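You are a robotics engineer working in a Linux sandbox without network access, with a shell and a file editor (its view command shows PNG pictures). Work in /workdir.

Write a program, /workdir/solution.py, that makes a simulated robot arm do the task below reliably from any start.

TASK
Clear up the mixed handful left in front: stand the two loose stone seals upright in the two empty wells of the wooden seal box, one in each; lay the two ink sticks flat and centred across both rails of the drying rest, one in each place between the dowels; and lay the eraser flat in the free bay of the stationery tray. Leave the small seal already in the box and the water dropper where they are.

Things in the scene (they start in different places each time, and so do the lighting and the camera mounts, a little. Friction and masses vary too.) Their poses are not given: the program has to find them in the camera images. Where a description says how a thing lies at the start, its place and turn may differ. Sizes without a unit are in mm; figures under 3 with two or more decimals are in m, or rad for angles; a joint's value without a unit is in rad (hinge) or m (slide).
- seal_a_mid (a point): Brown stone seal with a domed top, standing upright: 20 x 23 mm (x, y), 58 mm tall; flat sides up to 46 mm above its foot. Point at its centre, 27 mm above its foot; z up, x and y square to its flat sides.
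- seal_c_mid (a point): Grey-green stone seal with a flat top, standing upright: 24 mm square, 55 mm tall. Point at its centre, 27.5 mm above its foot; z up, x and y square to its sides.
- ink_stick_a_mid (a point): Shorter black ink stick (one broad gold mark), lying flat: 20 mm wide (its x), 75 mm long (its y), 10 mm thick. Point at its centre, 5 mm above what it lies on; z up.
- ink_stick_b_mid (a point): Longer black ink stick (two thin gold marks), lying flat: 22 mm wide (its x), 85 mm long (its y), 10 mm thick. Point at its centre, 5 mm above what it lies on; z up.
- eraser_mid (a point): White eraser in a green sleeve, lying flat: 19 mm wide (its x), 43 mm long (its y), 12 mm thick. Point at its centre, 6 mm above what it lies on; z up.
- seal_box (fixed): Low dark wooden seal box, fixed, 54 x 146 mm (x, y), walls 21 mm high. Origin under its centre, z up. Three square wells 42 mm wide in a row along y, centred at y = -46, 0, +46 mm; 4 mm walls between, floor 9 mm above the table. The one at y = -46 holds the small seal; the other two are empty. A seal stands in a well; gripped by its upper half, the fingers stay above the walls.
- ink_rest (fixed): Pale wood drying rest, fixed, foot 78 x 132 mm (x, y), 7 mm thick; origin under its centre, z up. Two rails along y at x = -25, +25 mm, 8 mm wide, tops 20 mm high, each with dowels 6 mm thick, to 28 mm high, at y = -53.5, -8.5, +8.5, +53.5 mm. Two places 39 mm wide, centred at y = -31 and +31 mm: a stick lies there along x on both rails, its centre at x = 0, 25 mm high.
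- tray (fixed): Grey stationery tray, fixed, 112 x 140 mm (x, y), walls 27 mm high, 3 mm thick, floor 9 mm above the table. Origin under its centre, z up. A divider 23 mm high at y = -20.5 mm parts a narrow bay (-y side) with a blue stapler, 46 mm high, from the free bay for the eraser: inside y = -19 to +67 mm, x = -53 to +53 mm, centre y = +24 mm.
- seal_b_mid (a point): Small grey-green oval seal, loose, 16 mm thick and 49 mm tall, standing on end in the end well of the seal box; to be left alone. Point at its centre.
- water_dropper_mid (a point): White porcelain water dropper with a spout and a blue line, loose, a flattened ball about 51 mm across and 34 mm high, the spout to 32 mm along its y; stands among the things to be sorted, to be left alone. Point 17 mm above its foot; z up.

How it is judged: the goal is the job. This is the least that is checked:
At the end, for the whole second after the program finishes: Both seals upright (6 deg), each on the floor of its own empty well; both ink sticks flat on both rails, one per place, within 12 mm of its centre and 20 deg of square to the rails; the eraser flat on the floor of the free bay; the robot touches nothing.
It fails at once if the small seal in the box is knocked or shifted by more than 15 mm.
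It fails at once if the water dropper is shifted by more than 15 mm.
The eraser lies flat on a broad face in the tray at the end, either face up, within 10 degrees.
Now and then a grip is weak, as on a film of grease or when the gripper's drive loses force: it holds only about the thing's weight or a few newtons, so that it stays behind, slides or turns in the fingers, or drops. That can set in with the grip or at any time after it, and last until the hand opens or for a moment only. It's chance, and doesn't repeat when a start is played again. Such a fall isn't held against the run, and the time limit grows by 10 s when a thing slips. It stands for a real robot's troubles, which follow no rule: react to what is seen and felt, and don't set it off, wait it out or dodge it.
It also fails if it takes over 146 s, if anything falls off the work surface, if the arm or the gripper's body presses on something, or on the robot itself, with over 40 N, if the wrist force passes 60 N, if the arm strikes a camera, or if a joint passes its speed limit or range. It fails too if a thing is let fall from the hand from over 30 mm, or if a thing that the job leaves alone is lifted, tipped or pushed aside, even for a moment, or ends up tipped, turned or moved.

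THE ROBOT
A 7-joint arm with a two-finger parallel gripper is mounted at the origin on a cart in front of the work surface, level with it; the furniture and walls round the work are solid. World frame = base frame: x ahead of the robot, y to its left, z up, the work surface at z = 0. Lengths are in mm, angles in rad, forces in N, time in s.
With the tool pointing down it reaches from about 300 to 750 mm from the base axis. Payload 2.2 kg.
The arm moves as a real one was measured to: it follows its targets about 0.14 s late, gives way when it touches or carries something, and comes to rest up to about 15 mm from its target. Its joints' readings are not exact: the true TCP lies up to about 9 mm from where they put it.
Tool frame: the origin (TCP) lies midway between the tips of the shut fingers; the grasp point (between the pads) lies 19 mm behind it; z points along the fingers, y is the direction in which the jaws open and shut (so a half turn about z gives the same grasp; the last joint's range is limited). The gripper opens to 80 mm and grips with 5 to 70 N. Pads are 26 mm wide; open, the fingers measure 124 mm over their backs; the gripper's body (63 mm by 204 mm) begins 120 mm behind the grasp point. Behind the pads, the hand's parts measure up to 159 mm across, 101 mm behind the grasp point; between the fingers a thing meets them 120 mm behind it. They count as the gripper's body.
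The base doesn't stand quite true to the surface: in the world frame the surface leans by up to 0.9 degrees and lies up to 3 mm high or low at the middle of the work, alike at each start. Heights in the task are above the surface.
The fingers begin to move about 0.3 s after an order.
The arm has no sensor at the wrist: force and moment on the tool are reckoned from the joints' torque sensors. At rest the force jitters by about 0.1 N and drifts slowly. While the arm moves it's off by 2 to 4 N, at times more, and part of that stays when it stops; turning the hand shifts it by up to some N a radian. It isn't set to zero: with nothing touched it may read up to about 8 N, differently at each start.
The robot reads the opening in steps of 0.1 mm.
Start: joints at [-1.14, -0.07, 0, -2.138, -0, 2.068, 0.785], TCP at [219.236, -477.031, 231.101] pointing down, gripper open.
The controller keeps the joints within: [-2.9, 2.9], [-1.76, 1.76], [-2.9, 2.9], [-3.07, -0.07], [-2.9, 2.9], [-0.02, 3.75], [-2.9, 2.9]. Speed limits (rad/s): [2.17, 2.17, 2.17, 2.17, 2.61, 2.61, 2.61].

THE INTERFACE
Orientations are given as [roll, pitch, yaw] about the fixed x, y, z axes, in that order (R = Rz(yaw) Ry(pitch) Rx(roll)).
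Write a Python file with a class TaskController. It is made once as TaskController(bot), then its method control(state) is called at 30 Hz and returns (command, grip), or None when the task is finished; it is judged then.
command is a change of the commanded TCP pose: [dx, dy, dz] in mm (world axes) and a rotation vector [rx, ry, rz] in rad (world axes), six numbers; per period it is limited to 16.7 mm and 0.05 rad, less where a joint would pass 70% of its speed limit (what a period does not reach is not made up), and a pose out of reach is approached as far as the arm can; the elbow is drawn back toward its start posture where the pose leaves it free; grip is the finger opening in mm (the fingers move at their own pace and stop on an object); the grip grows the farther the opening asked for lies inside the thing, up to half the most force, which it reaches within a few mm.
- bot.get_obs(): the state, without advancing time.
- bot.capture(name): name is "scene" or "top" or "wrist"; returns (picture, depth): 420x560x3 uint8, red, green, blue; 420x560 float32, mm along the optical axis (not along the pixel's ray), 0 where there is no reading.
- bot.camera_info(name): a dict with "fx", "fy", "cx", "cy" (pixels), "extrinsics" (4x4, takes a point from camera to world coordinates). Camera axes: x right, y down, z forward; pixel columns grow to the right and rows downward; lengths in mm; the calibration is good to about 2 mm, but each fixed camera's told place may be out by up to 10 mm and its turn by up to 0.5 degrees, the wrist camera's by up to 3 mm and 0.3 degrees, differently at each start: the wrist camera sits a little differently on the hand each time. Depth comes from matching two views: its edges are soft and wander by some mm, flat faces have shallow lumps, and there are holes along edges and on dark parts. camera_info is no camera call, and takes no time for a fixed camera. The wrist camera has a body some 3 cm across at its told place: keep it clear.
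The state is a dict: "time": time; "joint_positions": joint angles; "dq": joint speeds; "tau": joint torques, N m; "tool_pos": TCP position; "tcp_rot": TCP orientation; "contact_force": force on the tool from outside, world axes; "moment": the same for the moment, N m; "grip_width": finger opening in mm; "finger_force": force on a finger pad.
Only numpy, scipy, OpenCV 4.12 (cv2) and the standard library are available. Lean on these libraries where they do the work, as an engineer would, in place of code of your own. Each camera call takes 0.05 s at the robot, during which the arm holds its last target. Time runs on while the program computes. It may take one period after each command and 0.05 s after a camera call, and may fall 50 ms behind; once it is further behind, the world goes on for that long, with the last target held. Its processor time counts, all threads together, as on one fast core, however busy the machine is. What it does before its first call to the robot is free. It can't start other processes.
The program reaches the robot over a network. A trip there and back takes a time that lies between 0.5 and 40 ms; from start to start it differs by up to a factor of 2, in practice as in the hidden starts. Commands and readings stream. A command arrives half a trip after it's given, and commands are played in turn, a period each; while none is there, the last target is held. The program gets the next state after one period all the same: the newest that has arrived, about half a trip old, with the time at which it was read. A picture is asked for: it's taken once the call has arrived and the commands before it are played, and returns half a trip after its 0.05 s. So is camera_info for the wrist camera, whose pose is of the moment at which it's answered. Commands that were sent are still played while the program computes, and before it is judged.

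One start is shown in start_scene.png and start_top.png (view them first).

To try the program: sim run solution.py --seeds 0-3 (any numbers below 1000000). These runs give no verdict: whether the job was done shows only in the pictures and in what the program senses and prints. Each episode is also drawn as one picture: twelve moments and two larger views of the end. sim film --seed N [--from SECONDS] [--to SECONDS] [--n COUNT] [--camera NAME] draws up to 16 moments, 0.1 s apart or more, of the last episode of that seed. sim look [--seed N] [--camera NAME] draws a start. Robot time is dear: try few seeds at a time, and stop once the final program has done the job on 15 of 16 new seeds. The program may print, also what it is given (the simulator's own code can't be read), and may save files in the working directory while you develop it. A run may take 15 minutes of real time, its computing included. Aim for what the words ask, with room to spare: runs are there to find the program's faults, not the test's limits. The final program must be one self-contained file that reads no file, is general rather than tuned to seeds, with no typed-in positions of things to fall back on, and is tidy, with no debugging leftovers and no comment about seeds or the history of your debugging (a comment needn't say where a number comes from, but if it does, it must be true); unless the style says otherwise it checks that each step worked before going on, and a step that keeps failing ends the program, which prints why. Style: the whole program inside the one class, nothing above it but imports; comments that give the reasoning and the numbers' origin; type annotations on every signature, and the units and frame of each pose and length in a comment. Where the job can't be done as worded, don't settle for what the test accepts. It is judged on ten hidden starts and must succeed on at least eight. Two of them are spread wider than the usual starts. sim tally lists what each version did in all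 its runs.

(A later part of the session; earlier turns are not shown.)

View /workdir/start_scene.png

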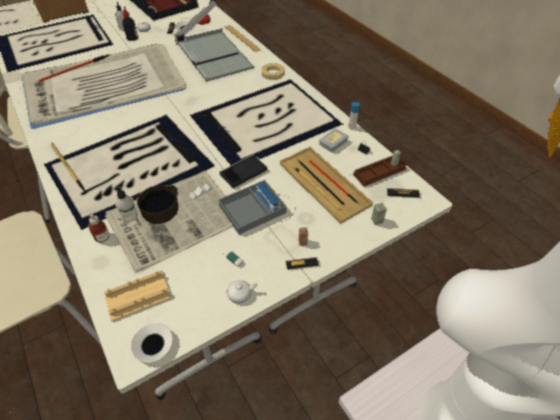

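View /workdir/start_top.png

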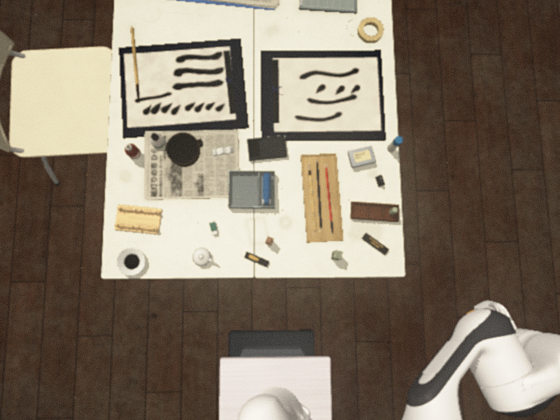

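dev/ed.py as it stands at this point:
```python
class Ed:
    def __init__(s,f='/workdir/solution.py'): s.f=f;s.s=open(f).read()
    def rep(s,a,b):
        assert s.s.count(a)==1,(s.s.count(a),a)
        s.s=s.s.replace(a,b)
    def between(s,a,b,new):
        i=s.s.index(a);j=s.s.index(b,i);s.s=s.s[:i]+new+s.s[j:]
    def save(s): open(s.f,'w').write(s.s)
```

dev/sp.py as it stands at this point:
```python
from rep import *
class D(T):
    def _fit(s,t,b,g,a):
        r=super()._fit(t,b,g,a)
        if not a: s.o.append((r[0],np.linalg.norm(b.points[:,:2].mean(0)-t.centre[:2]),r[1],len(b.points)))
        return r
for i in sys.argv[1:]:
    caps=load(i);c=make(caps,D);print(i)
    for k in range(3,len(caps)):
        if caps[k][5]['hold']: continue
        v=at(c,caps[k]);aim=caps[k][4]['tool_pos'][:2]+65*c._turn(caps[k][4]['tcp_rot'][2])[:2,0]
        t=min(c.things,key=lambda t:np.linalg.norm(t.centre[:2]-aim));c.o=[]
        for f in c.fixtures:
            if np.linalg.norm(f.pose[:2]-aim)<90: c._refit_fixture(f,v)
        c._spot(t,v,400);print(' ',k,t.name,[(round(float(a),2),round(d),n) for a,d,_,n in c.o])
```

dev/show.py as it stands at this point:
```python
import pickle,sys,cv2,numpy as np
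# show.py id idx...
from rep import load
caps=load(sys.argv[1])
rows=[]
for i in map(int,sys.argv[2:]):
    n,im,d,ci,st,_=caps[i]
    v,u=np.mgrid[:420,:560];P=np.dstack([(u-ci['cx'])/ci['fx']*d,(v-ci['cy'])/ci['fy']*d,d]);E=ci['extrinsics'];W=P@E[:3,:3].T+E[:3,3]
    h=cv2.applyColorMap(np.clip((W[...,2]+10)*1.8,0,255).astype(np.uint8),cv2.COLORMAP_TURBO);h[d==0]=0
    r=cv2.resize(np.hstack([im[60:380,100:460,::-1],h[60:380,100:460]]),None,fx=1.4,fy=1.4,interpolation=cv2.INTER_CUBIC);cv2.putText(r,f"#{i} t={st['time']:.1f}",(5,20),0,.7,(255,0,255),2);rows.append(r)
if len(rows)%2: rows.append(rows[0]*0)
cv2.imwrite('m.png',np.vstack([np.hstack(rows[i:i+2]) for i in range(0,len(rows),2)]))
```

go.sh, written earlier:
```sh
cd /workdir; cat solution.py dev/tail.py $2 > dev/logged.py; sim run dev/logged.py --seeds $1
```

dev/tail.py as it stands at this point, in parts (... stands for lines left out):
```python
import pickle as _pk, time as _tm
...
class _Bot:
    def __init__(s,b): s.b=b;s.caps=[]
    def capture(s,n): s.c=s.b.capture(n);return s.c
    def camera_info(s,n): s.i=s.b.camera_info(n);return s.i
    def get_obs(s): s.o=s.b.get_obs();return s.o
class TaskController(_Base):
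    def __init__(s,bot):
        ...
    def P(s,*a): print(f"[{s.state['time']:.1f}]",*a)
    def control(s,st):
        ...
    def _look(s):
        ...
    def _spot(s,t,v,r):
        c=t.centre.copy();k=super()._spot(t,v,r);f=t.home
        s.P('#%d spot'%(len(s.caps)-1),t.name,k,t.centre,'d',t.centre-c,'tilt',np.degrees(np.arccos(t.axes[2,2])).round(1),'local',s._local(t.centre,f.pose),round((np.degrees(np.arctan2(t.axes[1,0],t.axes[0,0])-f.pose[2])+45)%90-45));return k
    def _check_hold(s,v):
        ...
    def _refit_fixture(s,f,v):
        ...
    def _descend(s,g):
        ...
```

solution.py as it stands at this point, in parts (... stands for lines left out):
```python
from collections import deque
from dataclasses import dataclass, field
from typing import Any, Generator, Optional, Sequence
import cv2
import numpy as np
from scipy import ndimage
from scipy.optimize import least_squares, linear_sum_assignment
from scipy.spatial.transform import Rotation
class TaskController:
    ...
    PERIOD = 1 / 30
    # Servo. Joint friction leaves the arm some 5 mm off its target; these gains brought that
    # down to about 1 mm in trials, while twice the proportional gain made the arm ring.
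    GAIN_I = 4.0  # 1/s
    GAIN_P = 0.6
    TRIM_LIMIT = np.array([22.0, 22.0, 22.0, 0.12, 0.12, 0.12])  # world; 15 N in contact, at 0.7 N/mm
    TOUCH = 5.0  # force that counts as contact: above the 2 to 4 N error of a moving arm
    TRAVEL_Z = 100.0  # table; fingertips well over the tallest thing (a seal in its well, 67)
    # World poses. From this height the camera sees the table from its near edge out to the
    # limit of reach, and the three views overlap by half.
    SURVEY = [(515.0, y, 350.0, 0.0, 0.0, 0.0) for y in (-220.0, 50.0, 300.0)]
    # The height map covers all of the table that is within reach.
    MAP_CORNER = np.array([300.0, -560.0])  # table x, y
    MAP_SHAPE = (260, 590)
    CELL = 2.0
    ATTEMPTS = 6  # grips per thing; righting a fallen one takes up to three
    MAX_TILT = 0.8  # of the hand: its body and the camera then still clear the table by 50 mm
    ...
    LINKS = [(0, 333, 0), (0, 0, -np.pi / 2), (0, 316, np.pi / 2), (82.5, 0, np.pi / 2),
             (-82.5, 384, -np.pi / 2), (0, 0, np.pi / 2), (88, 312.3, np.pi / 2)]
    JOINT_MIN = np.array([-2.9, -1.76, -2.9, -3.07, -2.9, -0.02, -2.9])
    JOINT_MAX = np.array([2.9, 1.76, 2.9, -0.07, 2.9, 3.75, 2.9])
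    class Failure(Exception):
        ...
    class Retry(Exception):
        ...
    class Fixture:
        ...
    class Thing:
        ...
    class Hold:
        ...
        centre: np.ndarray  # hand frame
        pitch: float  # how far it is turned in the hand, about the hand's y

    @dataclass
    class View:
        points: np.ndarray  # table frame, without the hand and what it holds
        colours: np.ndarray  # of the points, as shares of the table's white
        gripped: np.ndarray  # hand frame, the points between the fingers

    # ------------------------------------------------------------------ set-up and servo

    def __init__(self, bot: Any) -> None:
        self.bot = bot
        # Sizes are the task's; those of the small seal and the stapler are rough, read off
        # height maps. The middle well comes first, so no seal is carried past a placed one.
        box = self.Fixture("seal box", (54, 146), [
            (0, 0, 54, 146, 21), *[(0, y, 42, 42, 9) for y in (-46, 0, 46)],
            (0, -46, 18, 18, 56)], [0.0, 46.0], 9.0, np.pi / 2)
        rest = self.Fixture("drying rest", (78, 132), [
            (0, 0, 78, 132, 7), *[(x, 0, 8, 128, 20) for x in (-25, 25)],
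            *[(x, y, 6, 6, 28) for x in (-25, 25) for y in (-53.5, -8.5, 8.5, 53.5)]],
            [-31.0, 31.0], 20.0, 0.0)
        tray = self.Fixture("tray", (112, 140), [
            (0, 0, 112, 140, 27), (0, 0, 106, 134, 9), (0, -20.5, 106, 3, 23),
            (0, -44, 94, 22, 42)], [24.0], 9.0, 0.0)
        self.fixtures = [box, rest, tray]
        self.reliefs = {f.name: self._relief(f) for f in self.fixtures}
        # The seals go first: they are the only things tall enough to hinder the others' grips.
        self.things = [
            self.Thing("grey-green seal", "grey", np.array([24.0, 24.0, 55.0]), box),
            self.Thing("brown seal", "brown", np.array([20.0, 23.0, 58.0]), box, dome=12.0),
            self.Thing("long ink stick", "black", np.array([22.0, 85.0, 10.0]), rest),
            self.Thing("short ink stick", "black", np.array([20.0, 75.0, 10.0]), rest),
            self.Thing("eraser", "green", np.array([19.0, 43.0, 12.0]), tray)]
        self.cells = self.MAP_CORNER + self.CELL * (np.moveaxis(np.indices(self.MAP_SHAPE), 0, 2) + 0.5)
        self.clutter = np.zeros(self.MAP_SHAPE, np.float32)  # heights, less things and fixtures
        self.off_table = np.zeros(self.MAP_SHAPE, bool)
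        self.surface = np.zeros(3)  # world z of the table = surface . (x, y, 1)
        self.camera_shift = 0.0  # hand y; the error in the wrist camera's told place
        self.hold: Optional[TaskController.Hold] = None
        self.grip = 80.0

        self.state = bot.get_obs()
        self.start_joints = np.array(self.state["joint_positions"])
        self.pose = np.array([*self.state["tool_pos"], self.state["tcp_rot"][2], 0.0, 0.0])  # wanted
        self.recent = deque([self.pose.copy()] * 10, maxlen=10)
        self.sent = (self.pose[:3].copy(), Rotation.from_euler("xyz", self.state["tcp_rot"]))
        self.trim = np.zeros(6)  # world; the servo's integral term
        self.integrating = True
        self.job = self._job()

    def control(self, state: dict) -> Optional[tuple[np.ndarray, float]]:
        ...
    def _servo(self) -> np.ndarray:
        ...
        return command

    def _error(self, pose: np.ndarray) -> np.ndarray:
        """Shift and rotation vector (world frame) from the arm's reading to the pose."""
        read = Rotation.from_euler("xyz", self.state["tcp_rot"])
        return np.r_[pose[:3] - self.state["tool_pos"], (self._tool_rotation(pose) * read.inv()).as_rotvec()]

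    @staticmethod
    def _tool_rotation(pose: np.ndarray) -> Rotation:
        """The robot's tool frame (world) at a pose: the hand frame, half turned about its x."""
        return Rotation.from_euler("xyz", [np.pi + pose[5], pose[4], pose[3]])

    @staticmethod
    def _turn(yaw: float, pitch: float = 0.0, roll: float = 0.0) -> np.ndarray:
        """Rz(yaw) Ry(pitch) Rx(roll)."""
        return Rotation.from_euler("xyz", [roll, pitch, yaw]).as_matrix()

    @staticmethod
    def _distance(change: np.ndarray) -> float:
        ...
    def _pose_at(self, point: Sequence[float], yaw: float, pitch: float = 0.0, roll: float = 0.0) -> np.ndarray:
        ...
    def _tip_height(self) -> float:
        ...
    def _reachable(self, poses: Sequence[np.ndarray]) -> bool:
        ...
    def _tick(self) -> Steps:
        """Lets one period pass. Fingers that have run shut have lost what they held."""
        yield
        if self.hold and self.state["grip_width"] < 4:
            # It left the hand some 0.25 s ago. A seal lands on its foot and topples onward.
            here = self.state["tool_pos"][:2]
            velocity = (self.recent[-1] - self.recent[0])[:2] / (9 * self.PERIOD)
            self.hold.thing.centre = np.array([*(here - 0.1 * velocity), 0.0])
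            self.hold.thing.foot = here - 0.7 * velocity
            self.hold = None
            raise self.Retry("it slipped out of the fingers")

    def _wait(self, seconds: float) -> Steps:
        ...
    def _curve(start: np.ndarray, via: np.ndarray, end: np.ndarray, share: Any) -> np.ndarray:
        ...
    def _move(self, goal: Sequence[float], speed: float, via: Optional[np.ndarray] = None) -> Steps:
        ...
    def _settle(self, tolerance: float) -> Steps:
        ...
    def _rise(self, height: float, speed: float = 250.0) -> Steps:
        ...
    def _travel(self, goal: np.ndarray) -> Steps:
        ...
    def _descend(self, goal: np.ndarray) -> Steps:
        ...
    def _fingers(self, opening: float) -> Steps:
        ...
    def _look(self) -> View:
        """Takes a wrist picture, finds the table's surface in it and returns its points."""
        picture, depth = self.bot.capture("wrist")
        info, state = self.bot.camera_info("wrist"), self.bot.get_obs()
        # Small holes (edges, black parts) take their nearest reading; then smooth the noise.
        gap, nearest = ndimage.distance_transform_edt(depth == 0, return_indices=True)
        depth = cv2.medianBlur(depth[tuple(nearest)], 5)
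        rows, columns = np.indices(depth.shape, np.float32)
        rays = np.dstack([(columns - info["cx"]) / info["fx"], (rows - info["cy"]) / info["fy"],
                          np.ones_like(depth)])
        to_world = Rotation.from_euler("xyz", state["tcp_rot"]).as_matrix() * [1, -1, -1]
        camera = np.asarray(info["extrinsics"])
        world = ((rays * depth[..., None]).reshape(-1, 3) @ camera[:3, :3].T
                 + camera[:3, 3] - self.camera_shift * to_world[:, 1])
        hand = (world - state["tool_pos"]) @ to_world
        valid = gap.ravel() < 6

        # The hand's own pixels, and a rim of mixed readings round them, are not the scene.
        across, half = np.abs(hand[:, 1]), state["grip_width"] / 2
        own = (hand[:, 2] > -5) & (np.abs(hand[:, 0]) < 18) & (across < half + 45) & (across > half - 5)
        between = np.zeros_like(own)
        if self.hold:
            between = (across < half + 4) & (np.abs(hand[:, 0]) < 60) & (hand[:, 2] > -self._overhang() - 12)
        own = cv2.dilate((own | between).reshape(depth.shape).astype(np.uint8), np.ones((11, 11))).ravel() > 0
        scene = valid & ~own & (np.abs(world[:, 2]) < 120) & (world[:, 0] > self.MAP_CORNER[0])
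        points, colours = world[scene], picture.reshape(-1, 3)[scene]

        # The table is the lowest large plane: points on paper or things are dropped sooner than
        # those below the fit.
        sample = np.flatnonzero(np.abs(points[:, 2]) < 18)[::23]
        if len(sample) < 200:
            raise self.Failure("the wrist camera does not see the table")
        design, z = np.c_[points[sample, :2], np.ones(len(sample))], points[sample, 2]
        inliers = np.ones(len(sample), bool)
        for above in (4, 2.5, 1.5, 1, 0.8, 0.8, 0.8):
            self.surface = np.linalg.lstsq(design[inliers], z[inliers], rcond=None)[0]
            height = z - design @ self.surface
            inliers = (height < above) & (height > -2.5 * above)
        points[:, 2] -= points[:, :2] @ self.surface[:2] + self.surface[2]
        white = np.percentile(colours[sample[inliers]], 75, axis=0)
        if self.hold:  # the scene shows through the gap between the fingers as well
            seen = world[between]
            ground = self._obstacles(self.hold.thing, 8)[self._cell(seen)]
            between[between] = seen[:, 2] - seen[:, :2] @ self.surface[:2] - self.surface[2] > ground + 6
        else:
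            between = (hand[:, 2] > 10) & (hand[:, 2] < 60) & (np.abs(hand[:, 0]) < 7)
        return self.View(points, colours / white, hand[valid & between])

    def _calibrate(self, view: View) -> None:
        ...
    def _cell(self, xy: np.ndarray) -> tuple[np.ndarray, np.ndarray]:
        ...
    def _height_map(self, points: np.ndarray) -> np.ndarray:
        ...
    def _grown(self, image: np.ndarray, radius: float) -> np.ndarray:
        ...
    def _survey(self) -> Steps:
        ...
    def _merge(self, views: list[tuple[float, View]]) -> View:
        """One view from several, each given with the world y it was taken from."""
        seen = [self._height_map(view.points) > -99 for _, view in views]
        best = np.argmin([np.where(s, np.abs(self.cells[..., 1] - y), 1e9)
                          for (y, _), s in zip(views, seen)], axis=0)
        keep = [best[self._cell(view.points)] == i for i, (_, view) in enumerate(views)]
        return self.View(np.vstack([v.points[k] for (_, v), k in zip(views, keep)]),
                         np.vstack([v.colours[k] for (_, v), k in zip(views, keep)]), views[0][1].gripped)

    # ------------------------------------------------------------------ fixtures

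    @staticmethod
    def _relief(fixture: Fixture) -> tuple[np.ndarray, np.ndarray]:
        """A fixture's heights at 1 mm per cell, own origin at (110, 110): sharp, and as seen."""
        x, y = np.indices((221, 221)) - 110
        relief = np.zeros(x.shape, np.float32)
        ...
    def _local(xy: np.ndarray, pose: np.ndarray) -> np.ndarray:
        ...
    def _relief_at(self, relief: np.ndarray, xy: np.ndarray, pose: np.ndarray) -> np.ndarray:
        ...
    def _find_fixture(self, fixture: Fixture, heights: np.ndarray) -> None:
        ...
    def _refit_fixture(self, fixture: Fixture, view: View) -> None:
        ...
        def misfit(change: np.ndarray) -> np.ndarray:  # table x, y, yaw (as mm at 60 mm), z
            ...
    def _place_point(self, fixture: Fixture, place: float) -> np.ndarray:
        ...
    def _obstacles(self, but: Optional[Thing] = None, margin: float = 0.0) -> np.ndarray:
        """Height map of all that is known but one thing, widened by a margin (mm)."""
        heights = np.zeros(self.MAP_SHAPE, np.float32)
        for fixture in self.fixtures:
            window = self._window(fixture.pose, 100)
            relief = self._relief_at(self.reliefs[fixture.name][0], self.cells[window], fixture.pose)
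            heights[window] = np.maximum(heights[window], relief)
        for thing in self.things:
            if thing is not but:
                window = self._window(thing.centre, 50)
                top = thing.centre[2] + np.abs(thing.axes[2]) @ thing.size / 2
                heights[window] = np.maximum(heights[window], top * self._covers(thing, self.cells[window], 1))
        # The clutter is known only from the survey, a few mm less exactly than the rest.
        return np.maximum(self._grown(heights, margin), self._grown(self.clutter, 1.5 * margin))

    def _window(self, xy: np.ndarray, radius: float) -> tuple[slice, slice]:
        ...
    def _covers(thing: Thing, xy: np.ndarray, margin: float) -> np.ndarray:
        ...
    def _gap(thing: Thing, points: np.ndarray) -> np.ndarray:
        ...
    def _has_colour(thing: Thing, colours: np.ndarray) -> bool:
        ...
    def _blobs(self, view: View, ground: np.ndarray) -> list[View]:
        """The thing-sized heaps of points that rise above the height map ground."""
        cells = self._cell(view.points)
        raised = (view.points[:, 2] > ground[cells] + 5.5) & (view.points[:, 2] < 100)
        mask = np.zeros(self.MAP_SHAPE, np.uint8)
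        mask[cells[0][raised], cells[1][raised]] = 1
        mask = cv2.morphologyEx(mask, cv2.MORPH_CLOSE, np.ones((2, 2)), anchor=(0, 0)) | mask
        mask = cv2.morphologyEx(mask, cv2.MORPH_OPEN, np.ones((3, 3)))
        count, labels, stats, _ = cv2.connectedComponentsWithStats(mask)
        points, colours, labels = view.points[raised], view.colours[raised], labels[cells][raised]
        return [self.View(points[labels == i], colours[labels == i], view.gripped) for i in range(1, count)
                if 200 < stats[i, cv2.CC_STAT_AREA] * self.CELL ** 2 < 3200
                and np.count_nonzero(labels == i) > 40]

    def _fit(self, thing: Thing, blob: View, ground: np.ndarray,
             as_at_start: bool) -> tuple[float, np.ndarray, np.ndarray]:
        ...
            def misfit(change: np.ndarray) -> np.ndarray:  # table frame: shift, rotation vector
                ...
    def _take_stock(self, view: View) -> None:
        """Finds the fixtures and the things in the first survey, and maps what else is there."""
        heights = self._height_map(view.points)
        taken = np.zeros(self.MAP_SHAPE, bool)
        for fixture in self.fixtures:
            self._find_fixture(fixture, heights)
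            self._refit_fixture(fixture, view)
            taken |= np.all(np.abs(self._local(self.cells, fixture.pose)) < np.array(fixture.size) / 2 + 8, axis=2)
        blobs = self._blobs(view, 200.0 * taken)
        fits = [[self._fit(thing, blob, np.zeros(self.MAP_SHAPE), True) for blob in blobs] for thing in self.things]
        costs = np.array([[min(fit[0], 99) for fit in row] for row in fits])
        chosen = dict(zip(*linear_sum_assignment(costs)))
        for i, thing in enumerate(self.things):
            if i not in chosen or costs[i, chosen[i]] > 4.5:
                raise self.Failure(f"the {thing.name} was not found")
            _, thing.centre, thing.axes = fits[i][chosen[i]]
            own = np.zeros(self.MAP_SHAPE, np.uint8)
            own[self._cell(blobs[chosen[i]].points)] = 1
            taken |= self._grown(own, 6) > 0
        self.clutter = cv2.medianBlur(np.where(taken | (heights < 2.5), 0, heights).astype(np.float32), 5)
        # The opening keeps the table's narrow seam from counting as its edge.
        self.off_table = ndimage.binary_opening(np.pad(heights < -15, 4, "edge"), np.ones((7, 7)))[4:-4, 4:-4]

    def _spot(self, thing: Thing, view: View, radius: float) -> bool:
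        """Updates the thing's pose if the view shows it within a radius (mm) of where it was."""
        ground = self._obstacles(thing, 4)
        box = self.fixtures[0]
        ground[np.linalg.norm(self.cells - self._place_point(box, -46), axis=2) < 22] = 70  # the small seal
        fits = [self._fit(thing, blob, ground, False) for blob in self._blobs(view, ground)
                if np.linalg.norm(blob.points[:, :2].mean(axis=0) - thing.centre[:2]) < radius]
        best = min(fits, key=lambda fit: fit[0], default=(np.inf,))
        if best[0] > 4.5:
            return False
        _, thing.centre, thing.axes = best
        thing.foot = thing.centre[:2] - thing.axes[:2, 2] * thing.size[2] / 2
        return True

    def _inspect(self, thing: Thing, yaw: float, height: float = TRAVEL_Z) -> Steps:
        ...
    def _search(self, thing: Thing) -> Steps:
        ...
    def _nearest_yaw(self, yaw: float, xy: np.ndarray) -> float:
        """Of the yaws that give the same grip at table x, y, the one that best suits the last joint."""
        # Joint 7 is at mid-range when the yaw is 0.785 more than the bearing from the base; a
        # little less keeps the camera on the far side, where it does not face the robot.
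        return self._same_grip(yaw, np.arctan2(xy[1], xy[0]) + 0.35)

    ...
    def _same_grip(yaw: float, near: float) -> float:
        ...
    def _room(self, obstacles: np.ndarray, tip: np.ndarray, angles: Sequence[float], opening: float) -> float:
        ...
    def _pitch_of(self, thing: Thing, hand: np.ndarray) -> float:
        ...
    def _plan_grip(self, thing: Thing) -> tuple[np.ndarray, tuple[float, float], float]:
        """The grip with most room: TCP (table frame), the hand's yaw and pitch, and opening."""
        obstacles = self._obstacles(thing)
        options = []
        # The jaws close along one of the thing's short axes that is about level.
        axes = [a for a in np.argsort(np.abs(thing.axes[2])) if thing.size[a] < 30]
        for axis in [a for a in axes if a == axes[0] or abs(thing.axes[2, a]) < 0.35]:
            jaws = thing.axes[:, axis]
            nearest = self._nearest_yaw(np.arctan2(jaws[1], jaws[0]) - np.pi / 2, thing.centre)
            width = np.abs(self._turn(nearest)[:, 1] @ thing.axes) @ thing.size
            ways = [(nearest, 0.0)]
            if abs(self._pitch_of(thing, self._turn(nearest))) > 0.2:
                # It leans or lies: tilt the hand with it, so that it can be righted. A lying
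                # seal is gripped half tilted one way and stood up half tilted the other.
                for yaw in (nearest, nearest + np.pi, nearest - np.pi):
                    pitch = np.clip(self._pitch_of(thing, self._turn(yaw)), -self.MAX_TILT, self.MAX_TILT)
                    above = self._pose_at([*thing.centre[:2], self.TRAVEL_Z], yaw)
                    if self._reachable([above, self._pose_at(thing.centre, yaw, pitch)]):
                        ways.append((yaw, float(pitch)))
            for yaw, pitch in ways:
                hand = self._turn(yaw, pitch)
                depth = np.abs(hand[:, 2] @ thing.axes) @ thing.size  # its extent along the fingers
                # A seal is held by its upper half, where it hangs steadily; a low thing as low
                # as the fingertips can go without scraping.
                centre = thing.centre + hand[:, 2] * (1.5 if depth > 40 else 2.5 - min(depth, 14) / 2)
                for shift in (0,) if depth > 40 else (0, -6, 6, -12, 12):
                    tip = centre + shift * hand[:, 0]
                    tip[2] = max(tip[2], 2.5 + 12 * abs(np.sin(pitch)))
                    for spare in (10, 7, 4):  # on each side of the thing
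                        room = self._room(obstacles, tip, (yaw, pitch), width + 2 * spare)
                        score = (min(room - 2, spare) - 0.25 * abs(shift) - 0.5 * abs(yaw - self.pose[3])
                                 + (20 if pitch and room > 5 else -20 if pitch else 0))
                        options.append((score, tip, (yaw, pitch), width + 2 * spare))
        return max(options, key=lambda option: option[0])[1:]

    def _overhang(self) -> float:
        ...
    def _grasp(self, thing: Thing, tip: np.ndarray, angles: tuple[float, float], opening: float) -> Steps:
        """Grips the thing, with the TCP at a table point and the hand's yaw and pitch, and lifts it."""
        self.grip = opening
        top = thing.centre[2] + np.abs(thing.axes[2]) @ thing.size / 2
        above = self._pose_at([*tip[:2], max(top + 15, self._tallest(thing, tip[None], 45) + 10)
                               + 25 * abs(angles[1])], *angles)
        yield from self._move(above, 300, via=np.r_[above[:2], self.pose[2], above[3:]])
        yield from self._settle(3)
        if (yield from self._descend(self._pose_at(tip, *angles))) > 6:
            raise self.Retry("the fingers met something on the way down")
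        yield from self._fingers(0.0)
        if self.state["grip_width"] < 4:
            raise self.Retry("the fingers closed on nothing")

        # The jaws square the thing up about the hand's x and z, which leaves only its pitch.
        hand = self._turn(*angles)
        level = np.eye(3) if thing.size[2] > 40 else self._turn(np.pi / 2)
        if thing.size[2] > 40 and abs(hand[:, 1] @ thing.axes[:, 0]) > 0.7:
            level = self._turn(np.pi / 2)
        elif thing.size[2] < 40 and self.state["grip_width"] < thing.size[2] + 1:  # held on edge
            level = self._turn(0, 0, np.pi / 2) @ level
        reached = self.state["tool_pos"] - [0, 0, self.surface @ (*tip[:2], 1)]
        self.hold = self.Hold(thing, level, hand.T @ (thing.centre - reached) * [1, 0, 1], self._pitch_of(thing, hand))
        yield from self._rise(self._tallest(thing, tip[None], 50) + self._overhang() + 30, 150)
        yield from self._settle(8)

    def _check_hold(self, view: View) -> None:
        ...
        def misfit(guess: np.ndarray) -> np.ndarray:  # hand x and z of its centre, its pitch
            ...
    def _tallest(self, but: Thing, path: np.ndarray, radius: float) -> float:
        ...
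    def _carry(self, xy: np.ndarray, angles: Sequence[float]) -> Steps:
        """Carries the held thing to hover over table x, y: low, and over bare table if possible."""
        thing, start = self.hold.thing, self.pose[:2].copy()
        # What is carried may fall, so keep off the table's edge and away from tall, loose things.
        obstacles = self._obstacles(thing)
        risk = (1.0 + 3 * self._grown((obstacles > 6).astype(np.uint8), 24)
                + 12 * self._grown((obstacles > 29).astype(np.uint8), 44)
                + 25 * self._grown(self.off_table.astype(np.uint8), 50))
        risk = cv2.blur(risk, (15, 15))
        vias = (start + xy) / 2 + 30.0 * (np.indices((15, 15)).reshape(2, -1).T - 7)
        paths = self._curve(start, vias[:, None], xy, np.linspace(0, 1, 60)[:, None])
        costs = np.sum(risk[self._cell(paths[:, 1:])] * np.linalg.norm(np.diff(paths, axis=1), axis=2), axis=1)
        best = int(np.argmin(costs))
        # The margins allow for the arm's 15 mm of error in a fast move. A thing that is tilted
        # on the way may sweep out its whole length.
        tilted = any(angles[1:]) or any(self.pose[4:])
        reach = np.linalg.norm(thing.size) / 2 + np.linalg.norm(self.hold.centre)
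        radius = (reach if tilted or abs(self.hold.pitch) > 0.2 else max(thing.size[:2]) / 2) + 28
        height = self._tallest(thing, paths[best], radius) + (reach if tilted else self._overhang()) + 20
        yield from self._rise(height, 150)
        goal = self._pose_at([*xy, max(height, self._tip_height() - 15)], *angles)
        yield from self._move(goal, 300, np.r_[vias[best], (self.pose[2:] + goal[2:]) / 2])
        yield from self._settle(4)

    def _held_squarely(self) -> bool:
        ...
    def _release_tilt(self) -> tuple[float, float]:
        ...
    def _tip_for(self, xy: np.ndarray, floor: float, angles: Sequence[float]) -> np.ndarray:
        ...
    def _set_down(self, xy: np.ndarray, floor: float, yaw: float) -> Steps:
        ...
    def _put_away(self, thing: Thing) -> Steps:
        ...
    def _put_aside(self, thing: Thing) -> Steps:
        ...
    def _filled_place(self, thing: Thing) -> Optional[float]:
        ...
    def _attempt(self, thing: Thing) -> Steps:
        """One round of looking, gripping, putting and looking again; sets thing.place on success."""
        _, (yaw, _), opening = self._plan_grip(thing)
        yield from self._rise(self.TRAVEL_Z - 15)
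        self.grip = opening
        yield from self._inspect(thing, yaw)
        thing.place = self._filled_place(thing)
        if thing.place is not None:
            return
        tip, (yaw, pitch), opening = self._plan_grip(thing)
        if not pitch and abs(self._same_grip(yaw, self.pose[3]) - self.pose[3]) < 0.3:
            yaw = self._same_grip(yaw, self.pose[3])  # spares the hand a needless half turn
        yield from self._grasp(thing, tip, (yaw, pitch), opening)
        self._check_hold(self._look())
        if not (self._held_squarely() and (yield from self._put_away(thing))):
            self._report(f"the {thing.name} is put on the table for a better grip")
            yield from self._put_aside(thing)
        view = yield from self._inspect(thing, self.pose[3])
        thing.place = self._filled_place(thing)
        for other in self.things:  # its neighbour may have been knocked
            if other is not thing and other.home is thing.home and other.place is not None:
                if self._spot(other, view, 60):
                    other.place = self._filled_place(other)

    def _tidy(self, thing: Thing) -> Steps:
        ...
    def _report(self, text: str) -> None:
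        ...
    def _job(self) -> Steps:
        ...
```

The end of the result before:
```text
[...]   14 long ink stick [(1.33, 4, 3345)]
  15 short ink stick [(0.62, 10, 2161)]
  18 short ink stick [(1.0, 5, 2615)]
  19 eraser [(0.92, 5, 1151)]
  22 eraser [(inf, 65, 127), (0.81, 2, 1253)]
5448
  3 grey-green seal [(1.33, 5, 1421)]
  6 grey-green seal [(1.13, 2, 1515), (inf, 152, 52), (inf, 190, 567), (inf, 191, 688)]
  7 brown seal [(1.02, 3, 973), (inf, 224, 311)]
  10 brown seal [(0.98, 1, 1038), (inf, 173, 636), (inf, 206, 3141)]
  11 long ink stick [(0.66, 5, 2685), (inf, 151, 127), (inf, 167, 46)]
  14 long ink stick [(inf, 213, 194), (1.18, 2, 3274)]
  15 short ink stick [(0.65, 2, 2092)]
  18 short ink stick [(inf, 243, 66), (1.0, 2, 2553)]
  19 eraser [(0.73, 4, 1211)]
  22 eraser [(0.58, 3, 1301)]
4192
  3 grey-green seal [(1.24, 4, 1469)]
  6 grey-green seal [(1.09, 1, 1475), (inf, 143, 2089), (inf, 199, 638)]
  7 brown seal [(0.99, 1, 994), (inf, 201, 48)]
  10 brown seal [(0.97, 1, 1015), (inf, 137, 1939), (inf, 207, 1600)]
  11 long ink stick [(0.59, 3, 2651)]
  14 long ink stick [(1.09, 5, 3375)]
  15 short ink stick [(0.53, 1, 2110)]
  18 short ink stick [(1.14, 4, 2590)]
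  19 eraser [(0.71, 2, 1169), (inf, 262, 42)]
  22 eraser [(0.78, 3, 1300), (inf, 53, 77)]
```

```bash
cd /workdir; PYTHONPATH=dev python3 - <<'E'
from ed import Ed
e=Ed()
e.rep("""        gripped: np.ndarray  # hand frame, the points between the fingers
""","""        sights: np.ndarray  # table frame, from each point toward the camera, per mm of rise
        gripped: np.ndarray  # hand frame, the points between the fingers

        def only(self, chosen: np.ndarray) -> "TaskController.View":
            return type(self)(self.points[chosen], self.colours[chosen], self.sights[chosen], self.gripped)
""")
e.rep("""picture.reshape(-1, 3)[scene]
""","""picture.reshape(-1, 3)[scene]
        sights = camera[:3, 3] - points
""")
e.rep("colours / white, hand[","colours / white, sights / sights[:, 2:], hand[")
e.between("        keep = [best[","    # ------------------------------------------------------------------ fixtures","""        parts = [view.only(best[self._cell(view.points)] == i) for i, (_, view) in enumerate(views)]
        return self.View(np.vstack([part.points for part in parts]), np.vstack([part.colours for part in parts]),
                         np.vstack([part.sights for part in parts]), parts[0].gripped)

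""")
e.between("        cells = self._cell(view.points)\n        raised","    def _fit(","""        view = view.only(view.points[:, 2] < 100)
        # Depth is smeared behind tall things, so the line of sight must clear the ground too.
        for rise in (0, 5, 10, 17, 25, 35, 45):
            along = view.points + rise * view.sights
            view = view.only(along[:, 2] > ground[self._cell(along)] + 5.5)
        mask = (self._height_map(view.points) > 0).astype(np.uint8)
        count, labels, stats, _ = cv2.connectedComponentsWithStats(
            cv2.morphologyEx(mask, cv2.MORPH_OPEN, np.ones((3, 3))))
        labels = labels[self._cell(view.points)]
        return [view.only(labels == i) for i in range(1, count)
                if 200 < stats[i, cv2.CC_STAT_AREA] * self.CELL ** 2 < 3200
                and np.count_nonzero(labels == i) > 40]

""")
e.rep("blobs = self._blobs(view, 200.0 * taken)","blobs = self._blobs(view.only(~taken[self._cell(view.points)]), np.zeros(self.MAP_SHAPE))")
e.between("        ground = self._obstacles(thing, 4)","        thing.foot = thing.centre[:2] - thing.axes","""        # Fixtures that are not yet known from close by are some mm off: fit them to this view.
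        known = [fixture.pose for fixture in self.fixtures]
        for fixture in self.fixtures:
            if np.linalg.norm(fixture.pose[:2] - thing.centre[:2]) < radius + 90:
                self._refit_fixture(fixture, view)
        ground = self._obstacles(thing, 4)
        for fixture, pose in zip(self.fixtures, known):
            if np.linalg.norm(pose[:2] - thing.centre[:2]) > 90:  # seen too obliquely to keep
                fixture.pose = pose
        best = (np.inf,)
        for blob in self._blobs(view, ground):
            away = np.linalg.norm(blob.points[:, :2].mean(axis=0) - thing.centre[:2])
            if away < radius:
                misfit, centre, axes = self._fit(thing, blob, ground, False)
                if misfit < 3.5 and misfit + away / 150 < best[0]:
                    best = (misfit + away / 150, centre, axes)
        if len(best) == 1:
            return False
        _, thing.centre, thing.axes = best
""")
e.rep("""            for fixture in self.fixtures:
                if np.linalg.norm(fixture.pose[:2] - aim) < 90:
                    self._refit_fixture(fixture, view)
            if not self._spot(thing, view, 250):""","""            if not self._spot(thing, view, height):  # from higher up it sees farther""")
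e.rep("(0, -46, 18, 18, 56)]","(0, -46, 22, 22, 58)]")
e.between("        # Joint 7 is at mid-range","    @staticmethod\n    def _same_grip","""        yaw = self._same_grip(yaw, self.pose[3])
        # Joint 7 stands at about 0.785 + bearing - yaw. These bounds keep it 0.4 inside its
        # range, and the camera from facing the robot.
        ahead = yaw - np.arctan2(xy[1], xy[0])
        return yaw + np.pi * (ahead < -1.7) - np.pi * (ahead > 2.3)

""")
e.rep("the one that best suits the last joint.","the nearest that suits the last joint.")
e.rep("""        obstacles = self._obstacles(thing)
        options = []
""","""        obstacles = self._obstacles(thing)
        options = []
        later = thing.home.pose[2] + thing.home.turn  # the yaw at which it is to be put down
""")
e.rep("""                depth = np.abs(""","""                turning = abs(yaw - self.pose[3]) + abs(self._same_grip(later, yaw) - yaw)
                depth = np.abs(""")
e.rep("0.5 * abs(yaw - self.pose[3])","0.5 * turning")
e.rep("""        if not pitch and abs(self._same_grip(yaw, self.pose[3]) - self.pose[3]) < 0.3:
            yaw = self._same_grip(yaw, self.pose[3])  # spares the hand a needless half turn
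""","")
e.rep("""        tip, (yaw, pitch), opening = self._plan_grip(thing)
        yield from self._grasp(thing, tip, (yaw, pitch), opening)
""","""        yield from self._grasp(thing, *self._plan_grip(thing))
""")
e.rep("""        elif thing.size[2] < 40 and self.state["grip_width"] < thing.size[2] + 1:  # held on edge
""","""        # The fingers' tips bend, so the opening reads some 4 mm less than what they hold.
        elif thing.size[2] < 40 and self.state["grip_width"] + 4.5 < (thing.size[0] + thing.size[2]) / 2:  # on edge
""")
e.s=e.s.replace('self.state["grip_width"] < 4:','self.state["grip_width"] < self.SHUT:')
e.rep("    TRAVEL_Z =","    SHUT = 2.5  # an opening under this means empty fingers; they read 0.5 when shut\n    TRAVEL_Z =")
e.save()
E
sed -i 's/np.arccos(t.axes\[2,2\])/np.arccos(np.clip(t.axes[2,2],-1,1))/' dev/tail.py
python3 dev/sp.py 3278 1371 33817 | cut -c1-130
cat > dev/inj.py <<'E'
_B2=TaskController
class TaskController(_B2):
    # leave things in awkward places, as a drop might, then let the program recover
    def where(s,name,dx,dy):
        if name=='brush':
            m=(s.clutter>3)&(s.cells[...,1]<-90)&(s.cells[...,1]>-235)&(s.cells[...,0]>490)&(s.cells[...,0]<600);return s.cells[m].mean(0)+(dx,dy),0.
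        f=s.fixtures[name];return f.pose[:2]+s._turn(f.pose[2])[:2,:2]@(dx,dy),f.pose[2]
    def dump(s,t,name,dx,dy,yaw,pitch,z):
        _,(y,_),s.grip=s._plan_grip(t);yield from s._inspect(t,y)
        yield from s._grasp(t,*s._plan_grip(t));xy,y0=s.where(name,dx,dy);a=(y0+yaw,pitch,0.)
        yield from s._carry(xy,a);yield from s._descend(s._pose_at(s._tip_for(xy,z,a),*a))
        s.hold=None;yield from s._fingers(45);t.centre=np.r_[xy+(20,-30),0];t.foot=xy-s._turn(*a)[:2,2]*50
        yield from s._move(s.pose+np.r_[s._turn(*a)[:,2]*45,0,0,0],110);s.P('DUMPED',t.name,name)
        yield from s._search(t);yield from s._tidy(t);s.P('RECOVERED')
    def edge(s,t):
        _,(y,_),s.grip=s._plan_grip(t);yield from s._inspect(t,y)
        y=s._nearest_yaw(y+np.pi/2,t.centre);tip=np.r_[t.centre[:2],11]
        yield from s._grasp(t,tip,(y,-.75),t.size[1]+15)
        c=s._turn(y,-.75).T@(t.centre-tip);s.hold.centre=c
        yield from s._move(s._pose_at([*tip[:2],55],y,.78),200);yield from s._settle(3)
        yield from s._descend(s._pose_at(np.r_[tip[:2],t.size[0]/2]-s._turn(y,.78)@c,y,.78));s.hold=None;yield from s._fingers(t.size[1]+15)
        s.P('ON EDGE');yield from s._search(t);yield from s._tidy(t);s.P('RECOVERED')
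    def _job(s):
        v=yield from s._survey();s._calibrate(v);s._take_stock(v);T=s.things
        try:
            for c in CASES[s.id]:
                yield from (s.edge(T[c[0]]) if len(c)==1 else s.dump(T[c[0]],*c[1:]))
        except (s.Failure,s.Retry) as e: s.P('FAILED',e)
CASES={15886:[(2,'brush',0,0,.7,0,14),(4,'brush',-20,10,.2,0,14),(3,1,10,10,1.0,0,28)],
 4192:[(4,),(0,'brush',-10,0,1.2,.6,14)],
 9165:[(0,0,-12,30,0.3,.45,21),(4,2,-52,20,0.4,0,27),(2,0,-30,50,0.2,0,21)]}
E
bash dev/go.sh 0,1,3 dev/inj.py | grep -v refit | cut -c1-160
```

```text
3278
  3 grey-green seal [(1.32, 3, 1472)]
  6 grey-green seal [(1.03, 2, 1524), (inf, 188, 243)]
  7 brown seal [(1.06, 5, 988)]
  10 brown seal [(0.89, 1, 1066), (inf, 184, 345)]
  11 long ink stick [(0.5, 7, 2740), (inf, 225, 1361)]
  14 long ink stick [(1.15, 4, 3348)]
  15 short ink stick [(0.53, 4, 2057)]
  18 short ink stick [(0.78, 3, 2620)]
  19 short ink stick [(1.47, 188, 2593)]
  20 eraser [(0.79, 4, 1141)]
  23 eraser [(0.72, 2, 1254), (inf, 162, 2850)]
1371
  3 grey-green seal [(1.26, 3, 1476)]
  6 grey-green seal [(0.97, 1, 1454), (inf, 241, 1201)]
  7 brown seal [(1.15, 3, 937)]
  10 brown seal [(0.94, 0, 997), (inf, 264, 1454), (inf, 220, 1108), (inf, 323, 540)]
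  11 long ink stick [(0.54, 4, 2682)]
  12 long ink stick [(0.95, 3, 1657)]
  13 long ink stick [(0.52, 3, 2824)]
  16 long ink stick [(1.2, 3, 3359), (inf, 170, 4428), (inf, 113, 387)]
  17 short ink stick [(0.62, 4, 2138)]
  20 short ink stick [(0.96, 3, 2576), (inf, 188, 819), (inf, 153, 507)]
  21 eraser [(0.72, 6, 1148)]
  24 eraser [(0.63, 1, 1288)]
33817
  3 grey-green seal [(1.33, 4, 1379)]
  6 grey-green seal [(1.1, 1, 1434), (inf, 231, 1321)]
  7 brown seal [(1.09, 5, 897)]
  10 brown seal [(0.98, 1, 985), (3.31, 152, 2917), (inf, 354, 2198), (inf, 259, 1397), (inf, 319, 416)]
  11 long ink stick [(0.52, 4, 2663)]
  14 long ink stick [(1.05, 4, 3284), (9.89, 171, 4246), (inf, 116, 868)]
  15 short ink stick [(0.56, 6, 2084), (5.27, 193, 2214), (4.15, 284, 379)]
  18 short ink stick [(1.06, 3, 2562), (inf, 163, 446)]
  19 eraser [(0.98, 5, 1137), (inf, 322, 2319)]
  22 eraser [(0.75, 1, 1198)]
seed 0: ran (17.41 s, 0.54 s of it while the program computed)
  peaks (forces smoothed over 0.04 s; joint_speed as a share of its limit): {'wrist_N': 1.65, 'joint_speed': 0.46}
  printed:
    log 15886
    [11.9] #3 spot long ink stick True [495.6 -25.2   5.3] d [0.8 7.2 0.3] tilt 0.1 local [175.1 109.4] 34
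    [14.8]   descend [-1.4 -0.  -0.2] dF 0.0 open 42
    [16.1] FAILED it slipped out of the fingers
seed 1: ran (19.39 s, 0.52 s of it while the program computed)
  peaks (forces smoothed over 0.04 s; joint_speed as a share of its limit): {'wrist_N': 2.37, 'joint_speed': 0.71}
  printed:
    log 4192
    [12.9] #3 spot eraser True [503.  -54.7   6.5] d [-1.1  1.6  0.3] tilt 0.7 local [ -87.6 -392.8] 33
    [18.1]   descend [-0.3  0.5  8.1] dF 0.0 open 58
    [18.1] FAILED the fingers met something on the way down
seed 3: ran (92.66 s, 2.53 s of it while the program computed)
  peaks (forces smoothed over 0.04 s; joint_speed as a share of its limit): {'wrist_N': 6.54, 'joint_speed': 0.72}
  printed:
    log 9165
    [11.3] #3 spot grey-green seal True [480.1  30.8  27.9] d [1.6 5.9 0.3] tilt 2.5 local [-161.6  -33.5] -19
    [14.6]   descend [-0.8  0.   0.3] dF -1.1 open 46
    [20.5]   descend [-1.3 -0.3  0.5] dF 0.3 open 0
    [21.9] DUMPED grey-green seal 0
    [23.4] #4 spot grey-green seal True [641.5 128.9  28.7] d [-2.1 51.9 28.7] tilt 73.6 local [ 6.3 49.8] 4
    [24.8] #5 spot grey-green seal True [641.3 130.4  29. ] d [-0.2  1.5  0.2] tilt 73.1 local [ 6.3 50.9] 3
    [27.9]   descend [-1.3 -0.5  0.5] dF 0.3 open 45
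    [29.4] #6 hold [0.2 0.  5.3] 73.1 -> [0.  0.  5.7] 73.2 w 21.8 F 35.0
    29.4 s: the grey-green seal is put on the table for a better grip
    [32.2] #7 hold [0.  0.  5.7] 73.2 -> [-0.   0.   5.7] 73.1 w 21.8 F 34.9
    [35.0]   descend [ 1.1 -0.1  1. ] dF 2.1 open 0
    [37.9] #8 spot grey-green seal True [493.7  32.   12.3] d [  0.7  -1.  -15.2] tilt 89.9 local [-145.8  -40.3] -40
    [38.8] #9 spot grey-green seal True [493.1  31.1  12.3] d [-0.6 -0.8 -0. ] tilt 89.9 local [-146.4  -41.1] -26
    [43.5]   descend [-0.6 -0.4  0.2] dF 1.2 open 44
    [45.2] #10 hold [-0.2  0.  -1.4] 44.1 -> [0.5 0.  0.8] 44.8 w 21.8 F 35.0
    45.2 s: the grey-green seal is put on the table for a better grip
    [50.2] #11 hold [0.5 0.  0.8] 44.8 -> [0.4 0.  0.9] 45.5 w 21.8 F 35.0
    [52.7]   descend [1.1 0.3 1.4] dF 4.1 open 0
    [57.6] #12 spot grey-green seal True [495.9  33.7  27.8] d [2.9 0.7 0.3] tilt 2.2 local [-143.6  -38.7] -27
    [58.3] #13 spot grey-green seal True [495.1  33.5  28.1] d [-0.8 -0.2  0.2] tilt 3.6 local [-144.4  -38.9] -24
    [60.9]   descend [ 0.3 -0.5  0.3] dF 0.6 open 47
    [62.4] #14 hold [ 0.6  0.  -0.5] 1.8 -> [2.8 0.  0.1] 0.5 w 21.9 F 35.0
    [64.5] #15 hold [2.8 0.  0.1] 0.5 -> [ 2.6  0.  -0. ] 0.9 w 21.9 F 35.0
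    [66.6]   descend [ 0.2 -0.5  0.4] dF 8.2 open 0
    [69.0] #16 spot grey-green seal True [637.2  78.   36.9] d [-0.2 -1.7  0.4] tilt 3.3 local [-0.  -2.2] 2
    [69.0] RECOVERED
    [72.4] #17 spot eraser True [471.9 139.1   6.7] d [1.4 5.7 0.6] tilt 1.9 local [-107.  -162.5] -13
    [75.3]   descend [-0.9 -0.6  0.3] dF 1.3 open 39
    [80.6]   descend [0.2 0.4 1. ] dF 5.3 open 0
    [82.1] DUMPED eraser 2
    [83.4] #18 spot eraser False [547.  291.6   0. ] d [0. 0. 0.] tilt 1.9 local [-32. -10.] -13
    [91.0] #21 spot eraser False [547.  291.6   0. ] d [0. 0. 0.] tilt 1.9 local [-33.   -9.7] -13
    [91.0] FAILED the eraser is lost
seed 0 drawn, picture: /workdir/pics/film_23_0.png
seed 1 drawn, picture: /workdir/pics/film_23_1.png
seed 3 drawn, picture: /workdir/pics/film_23_3.png
3 run
```

```bash
cd /workdir; python3 dev/show.py 9165 4 18; python3 - <<'E'
import pickle,numpy as np
np.set_printoptions(precision=2,suppress=True,linewidth=220)
lim=np.array([2.17]*4+[2.61]*3)
for st,p,tr,g,h in [l for l in pickle.load(open(f'/workdir/dev/data/r_4192.pkl','rb')) if 12.8<l[0]['time']][::6]:
    print(round(st['time'],1),p[2:].round(1),(st['tool_pos']-p[:3]).round(1),tr.round(1),st['joint_positions'],(st['dq']/lim*100).round())
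for st,p,tr,g,h in pickle.load(open(f'/workdir/dev/data/r_9165.pkl','rb'))[::4]:
    if (abs(st['dq'])/lim).max()>.62: print(round(st['time'],1),p,st['joint_positions'],(st['dq']/lim*100).round())
E
```

View /workdir/m.png

```text
12.8 [107.    0.6   0.    0. ] [-0.2 -0.8  0.2] [ 2.3 -4.8  0.9 -0.   0.   0. ] [-0.02 -0.08 -0.18 -2.5  -0.03  2.42 -0.02] [-2.  0.  3. -0.  0.  0. -0.]
13.1 [107.    0.6  -0.    0. ] [-1.2 -2.1 -0.1] [ 2.6 -3.9  0.9  0.   0.   0. ] [-0.04 -0.08 -0.17 -2.5  -0.03  2.42 -0.02] [-1. -0.  1. -0. -0. -0.  0.]
13.3 [106.9   0.5  -0.1   0. ] [-3.2 -3.   0.2] [ 3.  -2.9  1.   0.   0.   0. ] [-0.05 -0.08 -0.16 -2.5  -0.01  2.43 -0.02] [-3.  0.  1. -0.  8.  2.  1.]
13.5 [106.6   0.4  -0.1   0. ] [ 1.2 -5.9  1.4] [ 2.3 -2.2  0.6  0.   0.  -0. ] [-0.06 -0.08 -0.16 -2.51  0.04  2.47  0.03] [-3.  0.  2. -5. 10. 13. 13.]
13.7 [105.9   0.2  -0.2   0. ] [ 3.4 -7.6 -3.8] [ 0.8 -1.5  1.   0.   0.  -0. ] [-0.07 -0.08 -0.15 -2.55  0.09  2.56  0.12] [ -2.  -1.   3. -12.  11.  22.  22.]
13.9 [104.4   0.   -0.3   0. ] [ 3.9 -8.1 -6.2] [-0.7 -0.9  2.   0.  -0.  -0. ] [-0.08 -0.09 -0.12 -2.62  0.14  2.69  0.26] [ -2.  -6.   8. -19.   6.  29.  33.]
14.1 [101.9  -0.2  -0.4   0. ] [ 3.3 -5.6 -3. ] [-1.9 -0.6  2.8  0.  -0.  -0. ] [-0.1  -0.12 -0.07 -2.71  0.14  2.86  0.48] [-11.  -5.  21. -21.  -3.  35.  51.]
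14.3 [97.9 -0.4 -0.5  0. ] [-0.6 -0.2  0.4] [-2.8 -0.9  3.3  0.  -0.  -0. ] [-0.22 -0.13  0.09 -2.78  0.01  3.02  0.81] [-47.  -1.  50. -13. -41.  24.  71.]
14.5 [92.1 -0.6 -0.6  0. ] [-5.   0.7  5.9] [-3.1 -1.6  3.4  0.  -0.  -0. ] [-0.48 -0.14  0.35 -2.82 -0.19  3.11  1.14] [-69.  -3.  67.  -3. -34.  10.  51.]
14.7 [83.9 -0.8 -0.7  0. ] [-6.3 -3.4 16.5] [-3.  -1.9  2.7 -0.  -0.  -0.1] [-0.79 -0.16  0.65 -2.82 -0.32  3.15  1.36] [-67.  -7.  70.  -0. -14.   6.  34.]
14.9 [72.6 -0.9 -0.7  0. ] [-5.6 -3.  29.7] [-2.7 -1.8 -0.2 -0.  -0.  -0.1] [-1.06 -0.21  0.96 -2.82 -0.35  3.18  1.52] [-58. -15.  70.  -0.  -0.   5.  29.]
15.1 [58.1 -0.9 -0.7  0. ] [-4.8  2.6 39.9] [-2.  -2.5 -7.3 -0.1 -0.1 -0.1] [-1.29 -0.3   1.26 -2.82 -0.33  3.21  1.69] [-49. -27.  70.   0.   9.   9.  32.]
15.3 [51.8 -1.  -0.8  0. ] [ 0.9 10.6 32.3] [ -1.7  -7.  -22.   -0.1  -0.1  -0.1] [-1.49 -0.45  1.56 -2.82 -0.27  3.3   1.84] [-43. -43.  67.  -2.  12.  27.  26.]
15.5 [51.8 -1.  -0.8  0. ] [-7.1 -3.2  5.2] [  0.1 -11.3 -22.   -0.1  -0.1  -0.1] [-1.62 -0.64  1.76 -2.84 -0.24  3.4   1.95] [-15. -33.  18.  -3.  -0.  11.  13.]
15.7 [51.8 -1.  -0.8  0. ] [ -6.5 -18.3   6.7] [  6.5   0.9 -22.   -0.1  -0.1  -0.1] [-1.64 -0.69  1.77 -2.84 -0.24  3.43  1.97] [-0.  2. -2.  3. -0.  0.  1.]
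15.9 [51.8 -1.  -0.8  0. ] [ 1.3 -8.7  9.7] [  7.8  11.4 -22.   -0.1  -0.1  -0.1] [-1.63 -0.67  1.77 -2.82 -0.24  3.42  1.98] [ 3.  4. -0.  3. -0. -4.  1.]
16.1 [51.8 -1.  -0.8  0. ] [ 0.8 -1.3  8.3] [  6.7  14.5 -22.   -0.1  -0.1  -0.1] [-1.62 -0.66  1.77 -2.82 -0.24  3.41  1.99] [ 3.  0. -0.  0. -0. -1.  1.]
16.3 [46.8 -1.  -0.8  0. ] [ 0.7 -0.  13.4] [  6.2  14.7 -22.   -0.1  -0.1  -0.1] [-1.61 -0.66  1.77 -2.82 -0.24  3.4   1.99] [-0.  0.  0. -0. -0. -0.  1.]
16.5 [33.7 -1.  -0.8  0. ] [-1.   2.8 23.1] [  6.1  14.  -22.   -0.1  -0.1  -0.1] [-1.62 -0.66  1.78 -2.82 -0.24  3.4   2.  ] [-4.  0.  8.  0. -0. -0.  3.]
16.7 [25.2 -1.  -0.8  0. ] [-7.   5.7 17.5] [  9.3  10.7 -22.   -0.1  -0.1  -0.1] [-1.66 -0.67  1.83 -2.82 -0.25  3.41  2.02] [-12.  -3.  12.   2.  -0.   4.   3.]
16.9 [20.1 -1.  -0.8  0. ] [-3.2  1.5 14.9] [ 13.2   8.1 -22.   -0.1  -0.1  -0.1] [-1.71 -0.69  1.87 -2.8  -0.25  3.43  2.04] [-9. -9.  9.  5. -0.  3.  5.]
17.1 [17.1 -1.  -0.8  0. ] [ 0.3 -0.2 12.3] [ 13.7   8.  -22.   -0.1  -0.1  -0.1] [-1.73 -0.73  1.9  -2.79 -0.25  3.45  2.06] [-3. -6.  4.  1. -1.  3.  4.]
17.3 [16.3 -1.  -0.8  0. ] [-0.5 -0.2  9.9] [ 13.7   8.2 -22.   -0.1  -0.1  -0.1] [-1.74 -0.74  1.91 -2.78 -0.26  3.46  2.08] [-1. -2.  1.  0. -1.  1.  2.]
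17.5 [16.3 -1.  -0.8  0. ] [-0.3 -0.   9.3] [ 14.1   8.3 -22.   -0.1  -0.1  -0.1] [-1.74 -0.75  1.91 -2.78 -0.26  3.46  2.09] [-1. -0.  0.  1. -1. -0.  1.]
17.7 [16.3 -1.  -0.8  0. ] [0.1 0.4 8.9] [ 14.2   8.1 -22.   -0.1  -0.1  -0.1] [-1.74 -0.75  1.91 -2.78 -0.27  3.46  2.09] [-0. -0.  0.  0. -1.  0.  1.]
17.9 [16.3 -1.  -0.8  0. ] [-0.3  0.5  8.4] [ 14.3   7.7 -22.   -0.1  -0.1  -0.1] [-1.74 -0.75  1.91 -2.78 -0.28  3.46  2.1 ] [-0. -0.  0.  0. -1.  0.  1.]
17.5 [584.69  98.18  79.43   0.21   0.33   0.  ] [ 0.1   0.34  0.04 -1.94  0.    2.06  0.86] [  3.  45.   5.  67.  -5. -38. -17.]
17.6 [603.25 103.49  79.28   0.3    0.39   0.  ] [ 0.12  0.47  0.05 -1.74 -0.02  1.93  0.8 ] [  5.  46.   3.  68.  -8. -38. -15.]
17.7 [616.83 106.11  79.17   0.36   0.43   0.  ] [ 0.13  0.6   0.06 -1.54 -0.05  1.8   0.75] [  6.  43.   1.  68.  -9. -36. -15.]
17.9 [623.36 106.99  79.11   0.39   0.45   0.  ] [ 0.15  0.72  0.06 -1.35 -0.08  1.68  0.7 ] [  6.  40.   0.  65.  -7. -33. -13.]
22.5 [599.6   69.55 153.87   0.39   0.12   0.  ] [ 0.21  0.8  -0.03 -1.15 -0.06  1.65  0.59] [ -5. -48.  -1. -66.   3.  33.  -4.]
22.7 [589.96  59.37 166.69   0.39   0.05   0.  ] [ 0.19  0.65 -0.03 -1.35 -0.05  1.77  0.57] [ -7. -54.  -1. -72.   4.  36.  -7.]
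22.8 [584.26  53.34 174.28   0.39   0.01   0.  ] [ 0.17  0.49 -0.03 -1.55 -0.03  1.89  0.54] [ -8. -53.  -1. -70.   5.  33.  -9.]
```

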